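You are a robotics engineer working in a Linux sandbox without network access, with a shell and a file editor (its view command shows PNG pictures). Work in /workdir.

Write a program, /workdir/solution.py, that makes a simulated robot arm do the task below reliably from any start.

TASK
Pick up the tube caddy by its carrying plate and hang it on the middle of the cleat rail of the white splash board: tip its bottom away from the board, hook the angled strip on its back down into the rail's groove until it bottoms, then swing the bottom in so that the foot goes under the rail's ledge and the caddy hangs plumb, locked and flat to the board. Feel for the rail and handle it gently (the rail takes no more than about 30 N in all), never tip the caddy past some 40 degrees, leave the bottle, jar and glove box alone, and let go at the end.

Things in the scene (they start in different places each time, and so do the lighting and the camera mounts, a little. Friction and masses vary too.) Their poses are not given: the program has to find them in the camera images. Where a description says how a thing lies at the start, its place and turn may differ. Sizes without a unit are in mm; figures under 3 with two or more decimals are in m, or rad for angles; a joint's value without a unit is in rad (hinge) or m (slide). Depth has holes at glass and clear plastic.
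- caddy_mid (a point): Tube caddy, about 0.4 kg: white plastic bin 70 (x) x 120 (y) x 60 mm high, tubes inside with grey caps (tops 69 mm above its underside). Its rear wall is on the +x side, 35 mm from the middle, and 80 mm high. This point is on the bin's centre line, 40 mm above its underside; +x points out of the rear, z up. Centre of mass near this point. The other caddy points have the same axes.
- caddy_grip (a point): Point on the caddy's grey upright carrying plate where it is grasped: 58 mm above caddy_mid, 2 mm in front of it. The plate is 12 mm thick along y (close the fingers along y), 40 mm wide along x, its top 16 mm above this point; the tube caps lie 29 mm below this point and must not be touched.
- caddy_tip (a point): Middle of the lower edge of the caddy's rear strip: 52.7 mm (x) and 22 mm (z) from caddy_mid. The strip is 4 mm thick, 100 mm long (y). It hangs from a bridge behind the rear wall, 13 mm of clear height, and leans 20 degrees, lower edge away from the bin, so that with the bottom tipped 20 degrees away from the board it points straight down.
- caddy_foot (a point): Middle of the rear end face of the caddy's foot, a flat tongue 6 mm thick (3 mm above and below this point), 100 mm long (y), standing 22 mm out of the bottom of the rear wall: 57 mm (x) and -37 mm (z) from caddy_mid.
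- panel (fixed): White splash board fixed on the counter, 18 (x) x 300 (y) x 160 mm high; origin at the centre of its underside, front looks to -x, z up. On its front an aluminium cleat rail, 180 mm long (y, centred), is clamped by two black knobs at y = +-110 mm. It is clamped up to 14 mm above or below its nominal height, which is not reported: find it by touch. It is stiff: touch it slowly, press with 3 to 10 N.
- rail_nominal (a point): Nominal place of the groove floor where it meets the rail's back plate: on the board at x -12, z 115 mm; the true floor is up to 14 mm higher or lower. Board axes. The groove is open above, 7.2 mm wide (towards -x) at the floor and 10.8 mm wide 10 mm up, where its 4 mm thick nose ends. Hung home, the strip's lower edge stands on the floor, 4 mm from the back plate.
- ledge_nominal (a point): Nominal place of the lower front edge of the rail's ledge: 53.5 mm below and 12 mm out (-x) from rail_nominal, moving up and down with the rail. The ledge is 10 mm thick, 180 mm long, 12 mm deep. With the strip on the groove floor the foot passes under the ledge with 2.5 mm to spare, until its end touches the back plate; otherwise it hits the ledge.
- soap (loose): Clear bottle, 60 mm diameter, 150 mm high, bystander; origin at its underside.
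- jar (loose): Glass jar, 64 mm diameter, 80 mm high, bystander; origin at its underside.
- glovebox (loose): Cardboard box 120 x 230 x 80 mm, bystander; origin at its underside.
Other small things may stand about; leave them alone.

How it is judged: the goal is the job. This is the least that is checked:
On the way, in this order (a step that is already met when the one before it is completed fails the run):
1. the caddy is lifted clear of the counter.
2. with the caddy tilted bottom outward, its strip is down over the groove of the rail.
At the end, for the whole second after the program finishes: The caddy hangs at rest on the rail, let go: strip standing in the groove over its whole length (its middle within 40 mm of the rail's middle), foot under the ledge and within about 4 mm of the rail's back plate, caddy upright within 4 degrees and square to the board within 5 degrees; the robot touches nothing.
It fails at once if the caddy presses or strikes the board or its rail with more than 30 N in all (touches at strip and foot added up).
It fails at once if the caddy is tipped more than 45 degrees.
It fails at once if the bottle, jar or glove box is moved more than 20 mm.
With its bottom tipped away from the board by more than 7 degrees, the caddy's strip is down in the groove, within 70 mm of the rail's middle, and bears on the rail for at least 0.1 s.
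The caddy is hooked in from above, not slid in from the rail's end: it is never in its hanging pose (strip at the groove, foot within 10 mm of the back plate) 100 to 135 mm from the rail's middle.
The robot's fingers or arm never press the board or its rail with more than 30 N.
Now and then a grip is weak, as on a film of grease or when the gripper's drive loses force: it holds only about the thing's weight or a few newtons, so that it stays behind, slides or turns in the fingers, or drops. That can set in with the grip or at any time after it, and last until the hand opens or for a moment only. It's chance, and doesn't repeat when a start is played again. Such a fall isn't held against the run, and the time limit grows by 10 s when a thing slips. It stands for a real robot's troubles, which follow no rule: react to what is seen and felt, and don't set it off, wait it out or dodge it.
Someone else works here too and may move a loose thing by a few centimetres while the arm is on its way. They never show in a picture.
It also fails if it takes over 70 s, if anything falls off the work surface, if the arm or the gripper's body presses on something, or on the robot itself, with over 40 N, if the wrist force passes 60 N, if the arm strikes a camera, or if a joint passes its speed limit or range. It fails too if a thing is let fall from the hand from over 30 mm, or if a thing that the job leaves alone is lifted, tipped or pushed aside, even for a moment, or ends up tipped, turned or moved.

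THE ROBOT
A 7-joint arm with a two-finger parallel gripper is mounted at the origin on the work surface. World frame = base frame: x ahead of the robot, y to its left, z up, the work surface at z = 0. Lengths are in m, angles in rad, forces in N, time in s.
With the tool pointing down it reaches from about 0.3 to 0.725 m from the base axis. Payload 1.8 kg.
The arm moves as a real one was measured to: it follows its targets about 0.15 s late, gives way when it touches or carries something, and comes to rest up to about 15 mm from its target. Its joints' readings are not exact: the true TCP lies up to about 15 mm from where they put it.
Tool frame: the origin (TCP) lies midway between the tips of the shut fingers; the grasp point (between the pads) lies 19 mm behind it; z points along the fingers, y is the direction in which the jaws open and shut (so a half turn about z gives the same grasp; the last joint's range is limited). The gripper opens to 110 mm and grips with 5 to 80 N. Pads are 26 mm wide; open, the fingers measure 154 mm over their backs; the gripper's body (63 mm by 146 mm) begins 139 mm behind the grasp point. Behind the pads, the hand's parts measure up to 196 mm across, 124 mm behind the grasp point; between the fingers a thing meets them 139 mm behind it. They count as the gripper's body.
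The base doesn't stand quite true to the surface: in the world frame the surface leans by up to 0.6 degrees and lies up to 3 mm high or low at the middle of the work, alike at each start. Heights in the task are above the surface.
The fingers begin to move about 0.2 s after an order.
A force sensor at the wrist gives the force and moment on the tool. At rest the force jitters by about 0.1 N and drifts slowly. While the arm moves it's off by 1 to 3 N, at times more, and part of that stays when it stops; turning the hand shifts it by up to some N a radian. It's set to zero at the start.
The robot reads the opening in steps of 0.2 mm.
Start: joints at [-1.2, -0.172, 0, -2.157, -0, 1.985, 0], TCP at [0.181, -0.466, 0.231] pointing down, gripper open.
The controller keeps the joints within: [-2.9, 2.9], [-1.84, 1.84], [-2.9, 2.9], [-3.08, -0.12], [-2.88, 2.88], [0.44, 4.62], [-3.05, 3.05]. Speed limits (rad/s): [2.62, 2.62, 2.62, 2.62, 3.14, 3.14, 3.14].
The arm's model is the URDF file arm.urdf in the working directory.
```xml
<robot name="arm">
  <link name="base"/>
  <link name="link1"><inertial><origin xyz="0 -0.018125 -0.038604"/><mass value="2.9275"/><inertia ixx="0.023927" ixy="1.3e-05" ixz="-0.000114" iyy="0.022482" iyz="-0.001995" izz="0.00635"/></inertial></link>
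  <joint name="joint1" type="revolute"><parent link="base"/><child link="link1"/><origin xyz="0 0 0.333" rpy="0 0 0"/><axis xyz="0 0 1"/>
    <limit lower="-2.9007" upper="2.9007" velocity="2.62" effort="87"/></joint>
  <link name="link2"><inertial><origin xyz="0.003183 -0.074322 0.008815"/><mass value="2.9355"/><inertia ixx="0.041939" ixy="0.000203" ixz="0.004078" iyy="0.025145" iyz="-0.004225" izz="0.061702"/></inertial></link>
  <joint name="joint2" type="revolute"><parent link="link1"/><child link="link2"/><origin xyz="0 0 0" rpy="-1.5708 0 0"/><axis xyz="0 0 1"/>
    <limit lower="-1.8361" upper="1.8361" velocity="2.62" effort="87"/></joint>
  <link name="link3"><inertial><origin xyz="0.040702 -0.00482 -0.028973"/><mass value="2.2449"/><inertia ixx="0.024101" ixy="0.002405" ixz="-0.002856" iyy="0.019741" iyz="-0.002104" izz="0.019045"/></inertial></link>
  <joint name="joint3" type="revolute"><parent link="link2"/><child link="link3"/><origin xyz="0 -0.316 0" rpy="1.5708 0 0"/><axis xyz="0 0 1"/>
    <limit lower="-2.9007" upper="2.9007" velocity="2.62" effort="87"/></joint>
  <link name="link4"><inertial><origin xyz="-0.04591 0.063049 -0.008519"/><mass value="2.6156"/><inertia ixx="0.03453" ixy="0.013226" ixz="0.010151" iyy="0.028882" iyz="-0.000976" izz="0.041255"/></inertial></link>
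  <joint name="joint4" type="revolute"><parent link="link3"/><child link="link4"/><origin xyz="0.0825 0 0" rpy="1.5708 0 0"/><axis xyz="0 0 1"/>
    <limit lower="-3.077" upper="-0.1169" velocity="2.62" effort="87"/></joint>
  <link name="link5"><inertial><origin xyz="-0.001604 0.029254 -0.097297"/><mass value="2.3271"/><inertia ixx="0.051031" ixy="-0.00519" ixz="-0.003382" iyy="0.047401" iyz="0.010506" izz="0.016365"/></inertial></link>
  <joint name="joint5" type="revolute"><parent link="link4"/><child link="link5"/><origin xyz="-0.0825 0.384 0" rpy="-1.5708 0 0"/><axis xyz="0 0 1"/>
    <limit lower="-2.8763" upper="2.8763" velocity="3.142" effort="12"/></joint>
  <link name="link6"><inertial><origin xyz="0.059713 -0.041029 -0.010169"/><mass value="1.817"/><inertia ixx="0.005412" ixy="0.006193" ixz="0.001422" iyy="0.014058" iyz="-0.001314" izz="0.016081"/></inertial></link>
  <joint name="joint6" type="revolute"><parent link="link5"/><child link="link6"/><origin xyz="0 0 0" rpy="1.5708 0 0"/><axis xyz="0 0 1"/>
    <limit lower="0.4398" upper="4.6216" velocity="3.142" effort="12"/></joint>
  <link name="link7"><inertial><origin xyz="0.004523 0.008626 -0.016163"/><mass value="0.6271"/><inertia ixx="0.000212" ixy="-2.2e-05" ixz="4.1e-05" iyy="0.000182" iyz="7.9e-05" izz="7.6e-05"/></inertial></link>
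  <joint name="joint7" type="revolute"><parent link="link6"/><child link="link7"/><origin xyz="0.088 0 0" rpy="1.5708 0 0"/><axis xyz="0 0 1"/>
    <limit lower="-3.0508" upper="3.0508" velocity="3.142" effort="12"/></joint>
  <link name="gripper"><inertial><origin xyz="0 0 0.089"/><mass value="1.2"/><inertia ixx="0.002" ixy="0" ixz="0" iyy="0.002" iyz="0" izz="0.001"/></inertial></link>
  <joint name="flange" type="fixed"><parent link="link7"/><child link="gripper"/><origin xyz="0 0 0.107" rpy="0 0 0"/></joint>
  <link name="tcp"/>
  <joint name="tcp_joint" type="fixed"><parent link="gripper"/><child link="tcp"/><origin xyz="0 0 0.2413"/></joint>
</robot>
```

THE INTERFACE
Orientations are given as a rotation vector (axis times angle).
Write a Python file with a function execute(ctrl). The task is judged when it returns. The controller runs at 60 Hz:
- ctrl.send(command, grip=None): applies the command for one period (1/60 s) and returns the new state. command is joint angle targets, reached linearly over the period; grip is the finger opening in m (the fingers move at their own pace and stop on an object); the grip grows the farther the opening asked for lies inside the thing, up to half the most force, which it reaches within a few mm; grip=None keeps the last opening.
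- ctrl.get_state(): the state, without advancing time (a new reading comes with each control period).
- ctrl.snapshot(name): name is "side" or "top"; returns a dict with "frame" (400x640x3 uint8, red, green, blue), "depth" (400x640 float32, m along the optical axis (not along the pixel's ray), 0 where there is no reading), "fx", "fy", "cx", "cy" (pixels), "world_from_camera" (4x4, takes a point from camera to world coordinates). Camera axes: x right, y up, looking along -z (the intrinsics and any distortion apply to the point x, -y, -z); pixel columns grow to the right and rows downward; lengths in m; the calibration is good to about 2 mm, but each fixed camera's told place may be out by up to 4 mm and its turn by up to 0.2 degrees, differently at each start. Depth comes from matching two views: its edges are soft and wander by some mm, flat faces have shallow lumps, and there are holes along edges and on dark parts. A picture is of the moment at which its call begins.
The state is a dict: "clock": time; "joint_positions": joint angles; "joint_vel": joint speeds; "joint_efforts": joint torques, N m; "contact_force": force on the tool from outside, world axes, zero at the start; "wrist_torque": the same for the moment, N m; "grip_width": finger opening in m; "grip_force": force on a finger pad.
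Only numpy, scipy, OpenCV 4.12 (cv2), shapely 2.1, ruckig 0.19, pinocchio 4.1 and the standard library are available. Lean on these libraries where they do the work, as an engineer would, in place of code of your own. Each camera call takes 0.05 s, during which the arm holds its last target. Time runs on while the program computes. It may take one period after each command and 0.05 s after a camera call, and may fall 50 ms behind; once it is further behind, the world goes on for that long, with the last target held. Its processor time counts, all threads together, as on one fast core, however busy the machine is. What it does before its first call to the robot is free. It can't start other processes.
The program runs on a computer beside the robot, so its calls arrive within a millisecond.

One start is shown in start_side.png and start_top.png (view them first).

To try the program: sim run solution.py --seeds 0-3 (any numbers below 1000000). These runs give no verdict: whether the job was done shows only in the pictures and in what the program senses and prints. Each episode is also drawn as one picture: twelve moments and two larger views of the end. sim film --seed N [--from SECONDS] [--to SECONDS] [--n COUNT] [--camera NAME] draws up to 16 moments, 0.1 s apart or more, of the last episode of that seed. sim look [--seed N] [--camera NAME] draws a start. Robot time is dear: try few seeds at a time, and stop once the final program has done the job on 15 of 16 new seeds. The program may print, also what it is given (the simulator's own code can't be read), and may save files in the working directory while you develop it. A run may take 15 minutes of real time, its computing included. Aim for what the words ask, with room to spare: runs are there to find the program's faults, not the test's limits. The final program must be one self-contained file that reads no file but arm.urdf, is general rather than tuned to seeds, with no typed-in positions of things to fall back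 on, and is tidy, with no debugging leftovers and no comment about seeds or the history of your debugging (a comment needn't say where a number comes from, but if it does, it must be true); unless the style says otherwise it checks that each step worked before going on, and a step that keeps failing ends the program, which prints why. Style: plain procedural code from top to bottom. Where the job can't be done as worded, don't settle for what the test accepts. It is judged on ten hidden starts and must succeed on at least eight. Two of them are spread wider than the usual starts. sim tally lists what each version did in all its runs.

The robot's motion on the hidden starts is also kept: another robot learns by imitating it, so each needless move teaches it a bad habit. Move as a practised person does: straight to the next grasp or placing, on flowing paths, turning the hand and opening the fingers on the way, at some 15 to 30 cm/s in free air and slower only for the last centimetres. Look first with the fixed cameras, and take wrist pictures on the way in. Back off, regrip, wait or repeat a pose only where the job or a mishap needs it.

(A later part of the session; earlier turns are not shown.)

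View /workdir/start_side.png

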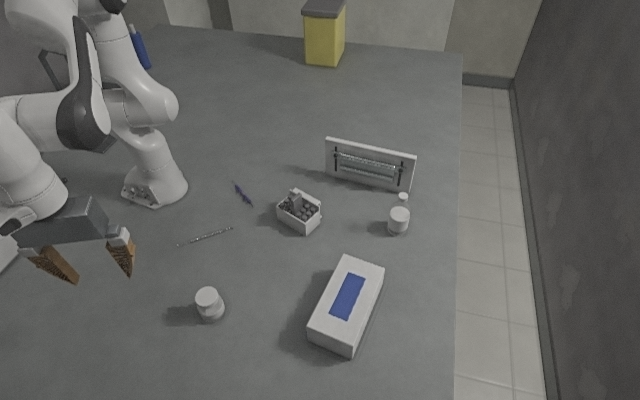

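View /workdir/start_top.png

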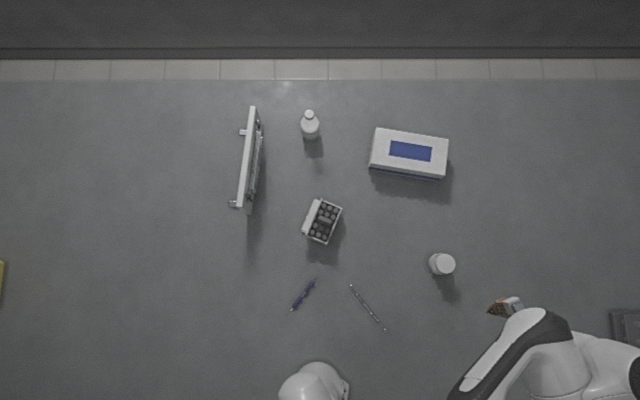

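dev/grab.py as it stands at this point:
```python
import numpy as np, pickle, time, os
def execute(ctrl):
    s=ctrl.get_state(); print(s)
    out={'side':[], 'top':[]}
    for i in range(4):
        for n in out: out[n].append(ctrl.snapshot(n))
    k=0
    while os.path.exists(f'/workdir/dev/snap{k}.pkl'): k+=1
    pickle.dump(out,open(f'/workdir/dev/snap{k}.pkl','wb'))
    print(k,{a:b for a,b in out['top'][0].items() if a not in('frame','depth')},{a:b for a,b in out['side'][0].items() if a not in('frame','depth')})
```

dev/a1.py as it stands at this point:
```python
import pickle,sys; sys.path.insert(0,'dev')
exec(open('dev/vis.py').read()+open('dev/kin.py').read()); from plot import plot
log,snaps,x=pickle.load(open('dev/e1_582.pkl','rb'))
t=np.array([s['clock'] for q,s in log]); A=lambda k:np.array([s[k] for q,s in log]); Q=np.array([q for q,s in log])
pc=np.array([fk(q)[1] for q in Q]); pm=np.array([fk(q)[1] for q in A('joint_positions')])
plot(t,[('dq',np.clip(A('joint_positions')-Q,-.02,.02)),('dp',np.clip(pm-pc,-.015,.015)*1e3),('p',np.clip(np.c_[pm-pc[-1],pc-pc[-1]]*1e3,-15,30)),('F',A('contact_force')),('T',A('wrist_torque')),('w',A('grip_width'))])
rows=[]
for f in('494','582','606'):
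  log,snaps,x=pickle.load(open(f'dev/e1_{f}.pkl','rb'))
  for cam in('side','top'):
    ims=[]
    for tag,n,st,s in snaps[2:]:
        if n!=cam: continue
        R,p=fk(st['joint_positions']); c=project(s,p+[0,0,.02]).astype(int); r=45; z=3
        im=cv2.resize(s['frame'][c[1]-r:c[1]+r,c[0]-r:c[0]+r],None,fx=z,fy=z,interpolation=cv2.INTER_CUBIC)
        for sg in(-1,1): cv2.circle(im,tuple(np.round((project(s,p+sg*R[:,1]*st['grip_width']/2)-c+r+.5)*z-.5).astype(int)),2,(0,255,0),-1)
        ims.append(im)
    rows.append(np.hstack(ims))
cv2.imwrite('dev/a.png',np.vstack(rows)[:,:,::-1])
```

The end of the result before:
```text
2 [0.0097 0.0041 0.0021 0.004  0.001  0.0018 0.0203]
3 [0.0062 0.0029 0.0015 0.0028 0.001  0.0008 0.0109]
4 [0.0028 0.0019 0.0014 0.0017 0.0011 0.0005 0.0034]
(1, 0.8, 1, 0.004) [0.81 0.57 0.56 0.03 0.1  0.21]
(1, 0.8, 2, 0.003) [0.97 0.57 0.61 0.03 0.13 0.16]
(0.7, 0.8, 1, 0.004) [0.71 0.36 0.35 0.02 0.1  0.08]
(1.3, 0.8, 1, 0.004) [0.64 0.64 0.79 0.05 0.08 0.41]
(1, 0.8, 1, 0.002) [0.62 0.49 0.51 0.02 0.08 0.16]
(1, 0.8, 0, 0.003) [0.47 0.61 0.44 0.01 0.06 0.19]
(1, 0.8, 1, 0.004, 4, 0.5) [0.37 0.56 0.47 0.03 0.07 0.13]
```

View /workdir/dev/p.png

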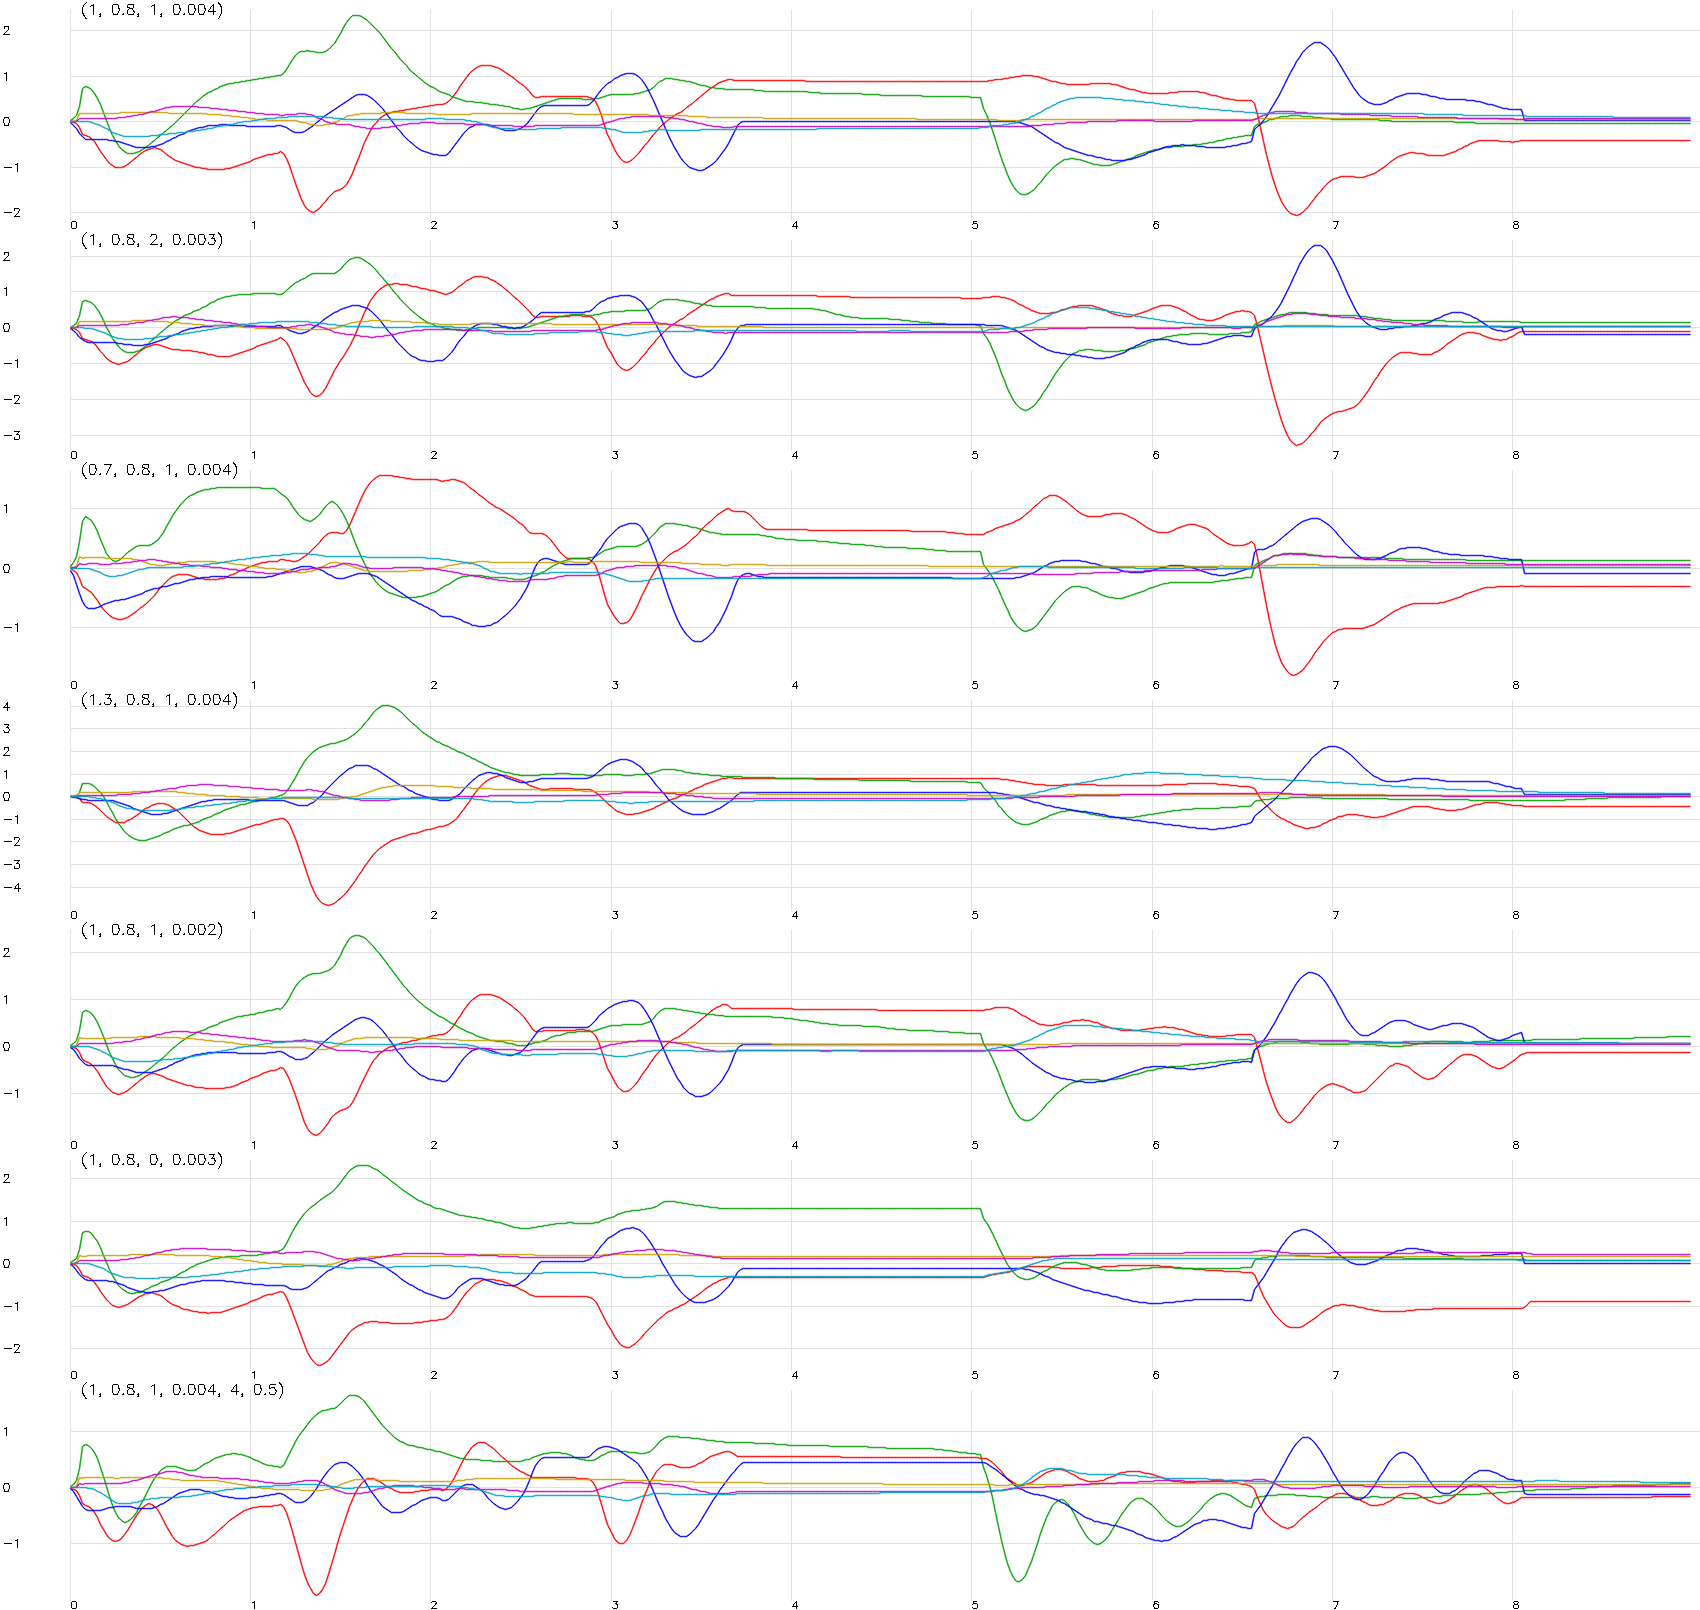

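```bash
cd /workdir; cat > solution.py <<'E'
"""Hang the tube caddy on the cleat rail of the splash board."""
from types import SimpleNamespace

import cv2
import numpy as np
import pinocchio as pin
import ruckig
import shapely

cv2.setNumThreads(1)

MM = 1e-3
DT = 1 / 60
UP = np.array([0.0, 0.0, 1.0])

# Caddy, in its own axes, from its middle.
MID_HEIGHT = 40 * MM
GRIP = np.array([-2, 0, 58]) * MM
TIP = np.array([52.7, 0, 22]) * MM
CADDY_WEIGHT = 3.9
CADDY_RADIUS = 78 * MM

# Board, in its own axes.
BOARD_HEIGHT = 160 * MM
GROOVE = np.array([-14, 0, 115]) * MM
RAIL_PLAY = 14 * MM
TILT = np.radians(21)

# Hand, in the tool frame.
PADS = np.array([0, 0, -17]) * MM
FINGER = [(0, 2.5, 11), (30, 19, 12.5), (65, 30, 12.5), (95, 42, 12.5)]
BODY_HALF = np.array([24, 72]) * MM
OPEN, SHUT = 50 * MM, 0.0

# The arm acts as springs and dampers at its joints and flange, with dry friction in the joints.
JOINT_SPRING = np.diag([40.0, 30, 50, 25, 35, 25, 10])
JOINT_DAMPER = np.diag([4.0, 6, 5, 5, 3, 2, 1])
FLANGE_SPRING = np.diag([750.0] * 3 + [15.0] * 3)
FLANGE_DAMPER = np.diag([37.0] * 3 + [2.0] * 3)
FRICTION = np.array([0.85, 1.2, 0.75, 1.0, 0.8, 0.9, 0.5])
HAND_EXCESS_WEIGHT = 2.8
LAG = 5

MODEL = pin.buildModelFromUrdf("arm.urdf")
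DATA = MODEL.createData()
TCP, FLANGE = MODEL.getFrameId("tcp"), MODEL.getFrameId("gripper")
HAND_DOWN = np.diag([1.0, -1.0, -1.0])


# ---------------------------------------------------------------- geometry

def turn(axis, angle):
    return pin.exp3(np.asarray(axis, float) * angle)


def heading(R):
    return np.arctan2(R[1, 1], R[0, 1]) - np.pi / 2


def wrap(angle):
    return (angle + np.pi) % (2 * np.pi) - np.pi


def grid(*axes):
    return np.stack(np.meshgrid(*axes, indexing="ij"), -1).reshape(-1, len(axes))


def hand_pose(q):
    """Orientation of the hand and place of the point between its pads, by the joint angles."""
    pin.framesForwardKinematics(MODEL, DATA, q)
    tcp = DATA.oMf[TCP]
    return tcp.rotation.copy(), tcp.act(PADS)


def jacobian(q, frame):
    return pin.computeFrameJacobian(MODEL, DATA, q, frame, pin.LOCAL_WORLD_ALIGNED)


def solve_joints(q, R, p):
    """Joint angles near q that put the pads at (R, p), with the elbow kept up."""
    for _ in range(2):
        R_now, p_now = hand_pose(q)
        error = np.r_[(p - R @ PADS) - (p_now - R_now @ PADS), pin.log3(R @ R_now.T)]
        J = jacobian(q, TCP)
        elbow = -0.02 * q[2] * np.eye(7)[2]
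        q = q + elbow + J.T @ np.linalg.solve(J @ J.T + 1e-4 * np.eye(6), error - J @ elbow)
    return q


# ---------------------------------------------------------------- seeing

def edge(start, end, outward, count, inset=0):
    """Point pairs along an edge of a model (mm): one on the bright face, one beside it."""
    points, outward = np.linspace(start, end, count), np.array(outward, float)
    return np.stack([points - inset * outward, points + outward], 1) * MM


CADDY_EDGES = np.concatenate(
    [edge((-33.7, -55, 20), (-33.7, 55, 20), (5 * s, 0, 0), 12) for s in (-1, 1)]
    + [edge((-30, 58.7 * t, 20), (26, 58.7 * t, 20), (0, 5 * s, 0), 8) for s in (-1, 1) for t in (-1, 1)]
    + [edge((39, 50 * s, 40), (48, 50 * s, 40), (0, 3 * s, 0), 3, 1) for s in (-1, 1)]
    + [edge((50.5, -47, 40), (50.5, 47, 40), (3, 0, -1), 12, 1),
       edge((32.5, -56, 40), (32.5, 56, 40), (-3, 0, 0), 12, 1)])
BOARD_EDGES = np.concatenate(
    [edge((9 * s, -145, 160), (9 * s, 145, 160), (3 * s, 0, 0), 30, 1) for s in (-1, 1)]
    + [edge((-5, 150 * s, 160), (5, 150 * s, 160), (0, 3 * s, 0), 6, 1) for s in (-1, 1)])

MAP_CELL, MAP_CORNER, MAP_SHAPE = 5 * MM, np.array([0.1, -0.65]), (180, 260)


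def look(arm, camera):
    """Take a picture; note the hand's pose in it."""
    view = arm.ctrl.snapshot(camera)
    view["hand"] = hand_pose(arm.state["joint_positions"])
    view["opening"] = arm.state["grip_width"]
    view["grey"] = np.log(cv2.GaussianBlur(
        cv2.cvtColor(view["frame"], cv2.COLOR_RGB2GRAY).astype(np.float32), (0, 0), 0.6) + 8)
    view["R"], view["eye"] = view["world_from_camera"][:3, :3], view["world_from_camera"][:3, 3]
    return view


def project(view, points):
    c = (points - view["eye"]) @ view["R"]
    return np.stack([view["cx"] - view["fx"] * c[..., 0] / c[..., 2],
                     view["cy"] + view["fy"] * c[..., 1] / c[..., 2]], -1)


def contrast(image, pixels):
    """Differences within the pixel pairs of each of several candidates."""
    pixels = pixels.reshape(len(pixels), -1, 2).astype(np.float32)
    values = cv2.remap(image, pixels, None, cv2.INTER_LINEAR, borderMode=cv2.BORDER_REPLICATE)
    return values[:, 0::2] - values[:, 1::2]


def depth_points(view, window):
    v, u = np.mgrid[window]
    z = view["depth"][window]
    points = np.stack([(u - view["cx"]) / view["fx"] * z, (view["cy"] - v) / view["fy"] * z, -z], -1)
    return points[z > 0] @ view["R"].T + view["eye"]


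def counter_plane(view):
    """The counter as the depth picture has it: z = plane . (x, y, 1)."""
    points = depth_points(view, np.s_[0:400:6, 0:640:6])
    points = points[(abs(points - [0.5, 0, 0]) < [0.3, 0.45, 0.03]).all(1)]
    A, keep = np.c_[points[:, :2], np.ones(len(points))], slice(None)
    for tolerance in (0.012, 0.007, 0.007):
        plane = np.linalg.lstsq(A[keep], points[keep, 2], rcond=None)[0]
        keep = abs(A @ plane - points[:, 2]) < tolerance
    return plane


def height_map(view):
    points, plane = depth_points(view, np.s_[0:400, 0:640]), counter_plane(view)
    height = points[:, 2] - points[:, :2] @ plane[:2] - plane[2]
    cells = np.round((points[:, :2] - MAP_CORNER) / MAP_CELL).astype(int)
    keep = (height > 0.03) & ((cells >= 0) & (cells < MAP_SHAPE)).all(1)
    heights = np.zeros(MAP_SHAPE, np.float32)
    np.maximum.at(heights, tuple(cells[keep].T), height[keep].astype(np.float32))
    return cv2.morphologyEx(heights, cv2.MORPH_CLOSE, np.ones((3, 3)))


def fit_standing(view, edges, height, guess, reach, swing, step=3 * MM):
    """Best (x, y, yaw) near the guess for a thing that stands level, and its score (0 to 1)."""
    points, best = edges.reshape(-1, 3), np.array(guess, float)
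    size = np.hypot(points[:, 0], points[:, 1]).max()
    while step > 0.3 * MM:
        shifts = np.linspace(-reach, reach, 2 * round(reach / step) + 1)
        poses = best + grid(shifts, shifts, np.linspace(-swing, swing, 2 * round(swing * size / step / 1.5) + 1))
        cos, sin = np.cos(poses[:, 2:]), np.sin(poses[:, 2:])
        x = poses[:, :1] + cos * points[:, 0] - sin * points[:, 1]
        y = poses[:, 1:2] + sin * points[:, 0] + cos * points[:, 1]
        world = np.stack([x, y, np.broadcast_to(points[:, 2] + height, x.shape)], -1)
        scores = np.tanh(contrast(view["grey"], project(view, world)) / 0.35).mean(1)
        best = poses[scores.argmax()]
        reach, swing, step = 0.8 * step, 1.2 * step / size, 0.4 * step
    return best, scores.max()


def find_board(top, side, heights):
    """The board's (x, y, yaw) as the side camera has it, or None."""
    count, labels = cv2.connectedComponents((abs(heights - BOARD_HEIGHT) < 0.025).astype(np.uint8))
    ridges = []
    for label in range(1, count):
        cells = np.argwhere(labels == label) * MAP_CELL + MAP_CORNER
        if len(cells) > 60:
            spread, axes = np.linalg.eigh(np.cov(cells.T))
            across = axes[:, 0] * np.sign(axes[:, 0] @ (cells.mean(0) - side["eye"][:2]))
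            misfit = abs(np.sqrt(12 * abs(spread)) - [0.025, 0.3]).sum()
            ridges.append((misfit, *cells.mean(0), np.arctan2(across[1], across[0])))
    if not ridges:
        return None
    pose, score = fit_standing(top, BOARD_EDGES, 0, min(ridges)[1:], 0.032, 0.08, 4 * MM)
    if score < 0.35:
        return None
    return fit_standing(side, BOARD_EDGES, 0, pose, 0.018, 0.01)[0]


def find_caddy(top, heights):
    """The standing caddy's (x, y, yaw) as the top camera has it, or None."""
    u, v = np.mgrid[-13:14, -13:14] * MAP_CELL / MM
    matches = []
    for yaw in np.arange(0, 2 * np.pi, np.pi / 12):
        x, y = u * np.cos(yaw) + v * np.sin(yaw), v * np.cos(yaw) - u * np.sin(yaw)
        shape = np.zeros(x.shape, np.float32)
        shape[(abs(x) < 35) & (abs(y) < 60)] = 0.066
        shape[(abs(x - 42) < 10) & (abs(y) < 52)] = 0.08
        shape[(abs(x + 2) < 20) & (abs(y) < 8)] = 0.11
        misfit = cv2.matchTemplate(heights, shape, cv2.TM_SQDIFF)
        cell = np.array(np.unravel_index(misfit.argmin(), misfit.shape)) + 13
        matches.append((misfit.min(), *(cell * MAP_CELL + MAP_CORNER), yaw))
    _, x, y, yaw = min(matches)
    pose, score = max((fit_standing(top, CADDY_EDGES, MID_HEIGHT, (x, y, yaw + half), 0.015, 0.3)
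                       for half in (0, np.pi)), key=lambda fit: fit[1])
    return pose if score > 0.4 else None


def finger_outline(view):
    """Pixel pairs across the outline that the fingers' lower parts should have in the picture."""
    R, pads = view["hand"]

    def silhouette(sections):
        hulls = []
        for s in (-1, 1):
            corners = [(x * half_width * MM, s * (view["opening"] / 2 + y * MM), -z * MM)
                       for z, thickness, half_width in sections for y in (0, thickness) for x in (-1, 1)]
            hulls.append(shapely.multipoints(project(view, pads + (corners - PADS) @ R.T)).convex_hull)
        return shapely.union_all(hulls)

    whole, lower = silhouette(FINGER), silhouette(FINGER[:3]).buffer(0.3)
    ring = shapely.get_coordinates(
        shapely.line_interpolate_point(whole.boundary, np.linspace(0, 1, 160), normalized=True))
    normal = (np.roll(ring, -1, 0) - np.roll(ring, 1, 0)) @ [[0, -1], [1, 0]]
    normal /= np.linalg.norm(normal, axis=1, keepdims=True) + 1e-9
    normal[shapely.contains_xy(whole, *(ring + 0.5 * normal).T)] *= -1
    keep = shapely.contains_xy(lower, *ring.T) & ~shapely.contains_xy(whole, *(ring + 2 * normal).T)
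    return np.stack([ring - normal, ring + normal], 1)[keep].reshape(-1, 2)


def hand_offset(view):
    """Where the camera sees the hand, less where the joints put it; None if it is not seen."""
    R, pads = view["hand"]
    eye = view["eye"]

    # Across the line of sight: the outline of the orange fingers.
    red, blue = view["frame"][..., 0].astype(np.float32), view["frame"][..., 2].astype(np.float32)
    orange = np.clip((red - blue) / (red + blue + 10) / 0.15, 0, 1)
    outline, shift = finger_outline(view), np.zeros(2)
    for reach, count in ((9, 19), (1, 11)):
        shifts = shift + grid(*[np.linspace(-reach, reach, count)] * 2)
        scores = contrast(orange, outline + shifts[:, None]).mean(1)
        shift = shifts[scores.argmax()]
    if scores.max() < 0.2:
        return None
    distance = (eye - pads) @ view["R"][:, 2]
    across = view["R"] @ [shift[0] * distance / view["fx"], -shift[1] * distance / view["fy"], 0]

    # Along it: the depth of the gripper's body, scaled so that the counter below lies at zero.
    u, v = np.clip(project(view, pads - 0.165 * R[:, 2]).astype(int), 45, (595, 355))
    scale = eye[2] / (eye[2] - counter_plane(view) @ [*pads[:2], 1])
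    points = eye + scale * (depth_points(view, np.s_[v - 45:v + 45, u - 45:u + 45]) - eye)
    points = (points - pads - across) @ R + PADS
    points = points[(abs(points - [0, 0, -0.18]) < [0.05, 0.1, 0.04]).all(1)]
    ray = (pads - eye) / np.linalg.norm(pads - eye)
    along = np.arange(-20, 20.1, 1) * MM
    moved = points - along[:, None, None] * (ray @ R)
    gap = (abs(moved[..., :2]) - BODY_HALF).max(-1)
    support = (np.exp(-(gap / 0.004) ** 2) * (abs(moved[..., 2] + 0.182) < 0.018)).sum(1)
    return across + (along[support.argmax()] * ray if support.max() > 50 else 0)


# ---------------------------------------------------------------- moving

def connect(ctrl):
    """The arm's running record; R and p are the pose that the hand is asked to hold."""
    state = ctrl.get_state()
    q = state["joint_positions"]
    R, p = hand_pose(q)
    return SimpleNamespace(ctrl=ctrl, state=state, R=R, p=p, path=[q] * (LAG + 1), strokes=[], opening=None,
                           speed=np.zeros(7), push=np.zeros(7), load=0.0, offset=np.zeros(3),
                           wrench=np.zeros(6), tare=np.zeros(6))


def step(arm):
    """One control period: advance the strokes, and lead the target by what the arm's springs need."""
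    for stroke in arm.strokes:
        stroke.time += DT
        done = stroke.profile.at_time(np.clip(stroke.time, 0, stroke.profile.duration))[0][0]
        part, stroke.done = done - stroke.done, done
        arm.p = arm.p + part * stroke.shift
        arm.R = turn(stroke.lean, part) @ arm.R @ turn(-UP, part * stroke.spin)
    arm.strokes = [s for s in arm.strokes if s.time < s.profile.duration]

    q = solve_joints(arm.path[-1], arm.R, arm.p)
    speed = arm.speed + 0.6 * ((q - arm.path[-1]) / DT - arm.speed)
    acceleration, arm.speed = (speed - arm.speed) / DT, speed
    arm.path = arm.path[1:] + [q]
    behind = arm.path[0] - arm.state["joint_positions"]
    J = jacobian(q, FLANGE)
    torque = ((JOINT_DAMPER + J.T @ FLANGE_DAMPER @ J) @ speed + pin.crba(MODEL, DATA, q) @ acceleration
              + 0.8 * FRICTION * np.tanh(speed / 0.02 + behind / 0.003)
              + HAND_EXCESS_WEIGHT * J[2] + arm.load * jacobian(q, TCP)[2])
    arm.push += 0.6 * (torque - arm.push)
    target = q + np.linalg.solve(JOINT_SPRING + J.T @ FLANGE_SPRING @ J, arm.push)
    arm.state = arm.ctrl.send(np.clip(target, MODEL.lowerPositionLimit + 0.02, MODEL.upperPositionLimit - 0.02),
                              arm.opening)
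    arm.wrench += 0.3 * (np.r_[arm.state["contact_force"], arm.state["wrist_torque"]] - arm.wrench)


def time_left(arm):
    return max([s.profile.duration - s.time for s in arm.strokes], default=0.0)


def goal(arm):
    """The pose in which the queued strokes will leave the hand."""
    R, p = arm.R, arm.p
    for s in arm.strokes:
        R, p = turn(s.lean, 1 - s.done) @ R @ turn(-UP, (1 - s.done) * s.spin), p + (1 - s.done) * s.shift
    return R, p


def add_stroke(arm, shift=(0, 0, 0), lean=(0, 0, 0), spin=0.0, speed=0.28, overlap=0.0, least=0.3):
    """Queue a smooth straight move that starts `overlap` seconds before the earlier ones end."""
    shift, lean = np.array(shift, float), np.array(lean, float)
    scale = np.array([np.linalg.norm(shift), np.linalg.norm(lean), abs(spin)]) + 1e-4
    request, profile = ruckig.InputParameter(1), ruckig.Trajectory(1)
    request.current_position, request.target_position = [0.0], [1.0]
    request.max_velocity = [min([speed, 0.7, 1.5] / scale)]
    request.max_acceleration = [min([0.8, 2.0, 4.0] / scale)]
    request.max_jerk = [min([5.0, 12.0, 25.0] / scale)]
    request.minimum_duration = least
    ruckig.Ruckig(1).calculate(request, profile)
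    arm.strokes.append(SimpleNamespace(shift=shift, lean=lean, spin=spin, profile=profile, done=0.0,
                                       time=-max(time_left(arm) - overlap, 0)))


def run(arm, early=0.0, unless=lambda: False):
    """Play the strokes until `early` seconds before their end. False if `unless` came true first."""
    while time_left(arm) > early:
        step(arm)
        if unless():
            return False
    return True


def wait(arm, seconds):
    for _ in range(round(seconds / DT)):
        step(arm)


def lean_to(R, axis):
    """The least rotation vector that makes the fingers point along the axis."""
    normal = np.cross(R[:, 2], axis)
    size = np.linalg.norm(normal)
    return normal * np.arctan2(size, R[:, 2] @ axis) / max(size, 1e-9)


def spin_to(R, yaw):
    """The least turn about the fingers that gives the hand's x axis this bearing."""
    level = turn(lean_to(R, -UP), 1) @ R
    return wrap(yaw - np.arctan2(level[1, 0], level[0, 0]))


# ---------------------------------------------------------------- the job

def choose_spins(arm, caddy, board):
    """Which way round to grasp, and the hand's turns to the caddy and on to the board."""
    q = arm.path[-1]
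    bearings = np.arctan2([caddy[1], board[1]], [caddy[0], board[0]])
    options = []
    for half in (0, np.pi):
        for first, second in grid([-1, 0, 1], [-1, 0, 1]) * 2 * np.pi:
            first += spin_to(arm.R, caddy[2] + half)
            second += wrap(board[2] - caddy[2])
            wrist = q[6] + bearings - np.arctan2(arm.p[1], arm.p[0]) - [first, first + second]
            if abs(wrist).max() < 2.6:
                options.append((0.6 * abs(first) + abs(second), half, first, second))
    return min(options)[1:]


def pads_for(arm, caddy):
    return np.r_[caddy[:2], MID_HEIGHT] + turn(UP, caddy[2]) @ GRIP - arm.offset


def execute(ctrl):
    arm = connect(ctrl)
    top, side = look(arm, "top"), look(arm, "side")
    heights = height_map(top)
    board, caddy = find_board(top, side, heights), find_caddy(top, heights)
    caddy, score = fit_standing(side, CADDY_EDGES, MID_HEIGHT, caddy, 0.018, 0.02)
    half, spin, spin2 = choose_spins(arm, caddy, board)
    print("board", board, "caddy", caddy, score, half, spin, spin2)
    arm.opening = OPEN
    hover = pads_for(arm, caddy) + 0.07 * UP
    add_stroke(arm, (hover - arm.p) * [1, 1, 0], lean_to(arm.R, -UP), spin)
    add_stroke(arm, (hover - goal(arm)[1]), overlap=1.0, least=1.2)
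    run(arm, 0.15)
    side = look(arm, "side")
    arm.offset = hand_offset(side)
    new, score = fit_standing(side, CADDY_EDGES, MID_HEIGHT, caddy, 0.006, 0.04)
    print(arm.state["clock"], "offset", arm.offset, new, score)
    if score < 0.35:
        new, score = fit_standing(side, CADDY_EDGES, MID_HEIGHT, caddy, 0.05, 0.3, 4 * MM)
        print("moved", new, score)
    caddy = new
    shift = pads_for(arm, caddy) - goal(arm)[1]
    add_stroke(arm, shift * [1, 1, 0], spin=spin_to(goal(arm)[0], caddy[2] + half), overlap=1)
    add_stroke(arm, shift * UP, speed=0.12, overlap=0.4)
    run(arm, 0.1)
    look(arm, "side")
    arm.opening = SHUT
    wait(arm, 0.7)
    print(arm.state["clock"], "shut", arm.state["grip_width"], arm.state["grip_force"])
    look(arm, "side")
    R, p = hand_pose(arm.state["joint_positions"])
    hold_R = HAND_DOWN @ turn(UP, half)
    hold_p = R.T @ (pads_for(arm, caddy) - p) * [1, 0, 1] - hold_R @ GRIP
    print("hold", hold_p)
    B = turn(UP, board[2])
    hook_R = B @ turn([0, 1, 0], TILT) @ hold_R.T
    tip = hold_p + hold_R @ TIP
    entry = np.r_[board[:2], 0] + B @ [-0.03, 0, 0.149]
    hook_p = entry - hook_R @ tip - arm.offset
    arm.load = CADDY_WEIGHT
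    add_stroke(arm, (hook_p - arm.p) * UP)
    add_stroke(arm, hook_p - 0.05 * B[:, 0] - goal(arm)[1], spin=spin2 + wrap(spin_to(arm.R, board[2] + half) - spin2), overlap=0.3)
    add_stroke(arm, 0.05 * B[:, 0], B[:, 1] * TILT, overlap=0.5, least=1.0)
    run(arm)
    wait(arm, 0.3)
    side = look(arm, "side")
    print(arm.state["clock"], "offset", hand_offset(side))
    wait(arm, 0.2)
    arm.tare = arm.wrench.copy()

    def feel(press_in, press_down, swing=0.0):
        force = (arm.wrench - arm.tare)[:3] @ B
        v = B @ [0.004 * (press_in + force[0]), 0, 0 if press_down is None else 0.004 * (force[2] - press_down)]
        at = arm.p + arm.R @ tip
        arm.R = turn(B[:, 1], -swing * DT) @ arm.R
        arm.p = at + v * DT - arm.R @ tip
        step(arm)
        return force

    def where():
        R, p = hand_pose(arm.state["joint_positions"])
        return (p + arm.offset + R @ tip - np.r_[board[:2], 0]) @ B / MM

    for _ in range(240):
        if feel(4, None)[0] < -2:
            break
    print(arm.state["clock"], "touch", where())
    look(arm, "side")
    n = 0
    for _ in range(300):
        n = n + 1 if feel(2.5, 6)[2] > 4.5 else 0
        if n > 30:
            break
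    print(arm.state["clock"], "bottom", where())
    look(arm, "side")
    for _ in range(120):
        feel(1.5, 5, TILT / 2)
    for _ in range(30):
        feel(1.5, 5)
    print(arm.state["clock"], "swung", where())
    look(arm, "side")
    arm.opening = OPEN
    wait(arm, 0.5)
    add_stroke(arm, 0.08 * UP)
    run(arm)
    wait(arm, 0.3)
    look(arm, "side")
    look(arm, "top")
E
cat > dev/tail.py <<'E'

_execute = execute
def execute(ctrl):
    import pickle, traceback
    np.set_printoptions(suppress=True, precision=4, linewidth=200)
    log, snaps, arms = [], [], []
    global connect
    _c = connect
    def connect(c):
        arms.append(_c(c)); return arms[0]
    def send(q, g=None):
        s = ctrl.send(q, g); a = arms[0]; log.append((q, s, a.R, a.p, a.tare.copy(), a.offset)); return s
    def snapshot(n):
        st = ctrl.get_state(); s = ctrl.snapshot(n); snaps.append((n, st, dict(s))); return s
    try:
        _execute(SimpleNamespace(send=send, snapshot=snapshot, get_state=ctrl.get_state))
    except Exception:
        print(traceback.format_exc())
    key = '%05d' % (abs(snaps[0][2]['world_from_camera'][:3, 3].sum()) * 1e6 % 1e5)
    print('log', key)
    pickle.dump((log, snaps), open('/workdir/dev/logs/%s.pkl' % key, 'wb'))
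E
mkdir -p dev/logs; cat > dev/go.sh <<'E'
cd /workdir; cat solution.py dev/tail.py > dev/logged.py; sim run dev/logged.py --seeds $1
E
cat > dev/t1.py <<'E'
import sys,pickle,time; sys.path.insert(0,'.')
from solution import *
np.set_printoptions(suppress=True,precision=4,linewidth=200)
def V(s,st=None):
    st=st or dict(joint_positions=np.zeros(7),grip_width=0)
    return look(SimpleNamespace(ctrl=SimpleNamespace(snapshot=lambda n:dict(s)),state=st),'')
if __name__=='__main__':
  for k in range(8):
    d=pickle.load(open(f'dev/snap{k}.pkl','rb')); t=time.process_time(); top,side=V(d['top'][0]),V(d['side'][0]); h=height_map(top)
    print(find_board(top,side,h),find_caddy(top,h),time.process_time()-t)
  for f in('494','582','606'):
    log,snaps,x=pickle.load(open(f'dev/e1_{f}.pkl','rb'))
    for tag,n,st,s in snaps[2::2]:
        t=time.process_time(); v=V(s,st); o=hand_offset(v); t1=time.process_time(); a=fit_standing(v,CADDY_EDGES,.04,x[[0,1,3]],.05,.3,.004);print(f,o*1e3,a,t1-t,time.process_time()-t1)
E
OMP_NUM_THREADS=1 OPENBLAS_NUM_THREADS=1 python3 dev/t1.py
```

```text
[0.6554 0.2418 1.9684] [ 0.494  -0.1358  5.7445] 0.154455018
[0.5608 0.1517 1.7643] [ 0.4888 -0.06    5.3111] 0.12077596600000001
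[0.5196 0.2385 1.5063] [ 0.6068 -0.1943  4.0789] 0.08957349000000003
[0.5861 0.2347 1.4492] [ 0.582  -0.0973  1.0124] 0.08998864499999992
[0.5062 0.2119 1.4838] [0.4825 0.0013 1.2591] 0.09456401800000003
[0.6332 0.1091 1.6535] [ 0.5733 -0.0968  5.6648] 0.09537528900000003
[0.5405 0.3374 1.5696] [ 0.435  -0.3018  1.7378] 0.09531327299999992
[0.6135 0.1142 1.6061] [ 0.5245 -0.0512  5.9866] 0.09207846400000008
494 [-2.3431 -0.3697  2.9656] (array([ 0.4991, -0.1465,  5.7516]), np.float32(0.5742096)) 0.012044319000000137 0.13810232199999994
494 [-3.8639  1.5726 -0.3467] (array([ 0.4991, -0.1465,  5.7516]), np.float32(0.5635819)) 0.01137725299999981 0.07450770100000015
494 [-2.9925  0.7153  0.0274] (array([ 0.4991, -0.1465,  5.7516]), np.float32(0.57311374)) 0.011839044999999881 0.07148803300000006
494 [-3.8192  2.5494 -2.1981] (array([ 0.4991, -0.1465,  5.7516]), np.float32(0.57360303)) 0.01067272500000005 0.0742764680000001
494 [-3.4562  1.563  -1.8127] (array([ 0.4991, -0.1465,  5.7516]), np.float32(0.5701144)) 0.011559008999999953 0.07749916400000001
494 [-4.052   1.8088 -1.445 ] (array([ 0.4991, -0.1465,  5.7516]), np.float32(0.5658156)) 0.013963412000000064 0.06979202100000004
494 [-3.7309  2.1864 -2.5445] (array([ 0.4991, -0.1465,  5.7516]), np.float32(0.5762779)) 0.012748968000000138 0.07477025299999984
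582 [-8.6118  8.8719 -7.6394] (array([ 0.5782, -0.0993,  1.0122]), np.float32(0.5634441)) 0.009990404999999924 0.05442134100000007
582 [-6.975   3.2043 -2.2073] (array([ 0.5782, -0.0996,  1.0122]), np.float32(0.59491014)) 0.009115031999999967 0.057228438000000104
582 [-5.6218  0.4139  1.79  ] (array([ 0.5782, -0.0996,  1.0122]), np.float32(0.580327)) 0.008873923000000117 0.06056925499999988
582 [-6.4661  3.348  -2.2043] (array([ 0.5789, -0.0996,  1.0055]), np.float32(0.560925)) 0.00762988199999981 0.05712331500000012
582 [-6.8461  4.6695 -3.6566] (array([ 0.5789, -0.0996,  0.9988]), np.float32(0.49040177)) 0.008548461999999812 0.05783181000000015
582 [-7.1654  3.8655 -2.933 ] (array([ 0.5782, -0.0996,  1.0122]), np.float32(0.5942438)) 0.009413910000000136 0.05913301099999968
582 [-7.1582  3.8799 -2.9216] (array([ 0.5789, -0.0996,  0.9988]), np.float32(0.54495096)) 0.010707592000000155 0.06625204599999979
606 [-1.4916  6.9544 -4.3937] (array([ 0.6232, -0.2024,  4.0763]), np.float32(0.60886943)) 0.012027897999999926 0.07945645599999995
606 [-1.2235  5.9916 -3.9398] (array([ 0.6232, -0.2024,  4.0897]), np.float32(0.6350784)) 0.009357233999999881 0.05533927500000013
606 [-0.3247  4.7685 -1.2031] (array([ 0.6232, -0.2024,  4.0763]), np.float32(0.61036277)) 0.008463775000000062 0.05901085999999989
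606 [-0.0445  5.6324 -0.5381] (array([ 0.6225, -0.2024,  4.0897]), np.float32(0.56693465)) 0.010362016999999835 0.06460872900000014
606 [-1.172   7.6616 -5.192 ] (array([ 0.6225, -0.2024,  4.0897]), np.float32(0.5919435)) 0.00901110400000027 0.05625496600000002
606 [-0.6632  5.9265 -2.7982] (array([ 0.6232, -0.2024,  4.0763]), np.float32(0.6095234)) 0.009745829999999955 0.05502717899999965
606 [-0.4985  5.3543 -1.9952] (array([ 0.6232, -0.2024,  4.0763]), np.float32(0.61033183)) 0.009609407999999764 0.056237987999999905
```

```bash
cd /workdir; bash dev/go.sh 0-1
```

```text
seed 0: ran (15.97 s, 0.05 s of it while the program computed)
  peaks (forces smoothed over 0.04 s; joint_speed as a share of its limit): {'wrist_N': 6.5, 'joint_speed': 0.34}
  printed:
    board [0.5862 0.235  1.4511] caddy [ 0.5788 -0.0996  1.0024] 0.6027356 3.141592653589793 -0.9391434066948108 0.4486128266747933
    2.65 offset [-0.0078  0.0081 -0.0058] [ 0.5783 -0.0996  1.0125] 0.53146017
    4.2167 shut 0.01026 39.93792571127415
    hold [-0.003 -0.     0.058]
    7.0 offset [-0.0094  0.0044 -0.0058]
    9.2167 touch [ -5.9774  -1.0093 149.3122]
    10.35 bottom [ -6.3485  -0.5744 147.7051]
    12.9 swung [-10.7738  -1.925  123.8992]
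    log 08834
seed 1: ran (17.37 s, 0.06 s of it while the program computed)
  peaks (forces smoothed over 0.04 s; joint_speed as a share of its limit): {'wrist_N': 6.12, 'joint_speed': 0.39}
  printed:
    board [0.6551 0.2418 1.9677] caddy [ 0.4996 -0.1461  5.7497] 0.5785792 0 0.6664679801322695 2.5012475463631105
    2.3417 offset [-0.0026  0.0002  0.0022] [ 0.4996 -0.1466  5.7396] 0.5833611
    3.9583 shut 0.010089 39.999053136853036
    hold [-0.0004  0.      0.0582]
    7.6583 offset [-0.0057 -0.0035 -0.0043]
    9.1083 touch [-16.3552  -2.6621 148.2645]
    11.7583 bottom [-17.1392   1.6126 116.092 ]
    14.3083 swung [-19.2045  -0.7409 110.6469]
    log 26373
seed 0 drawn, picture: /workdir/pics/film_13_0.png
seed 1 drawn, picture: /workdir/pics/film_13_1.png
2 run
```

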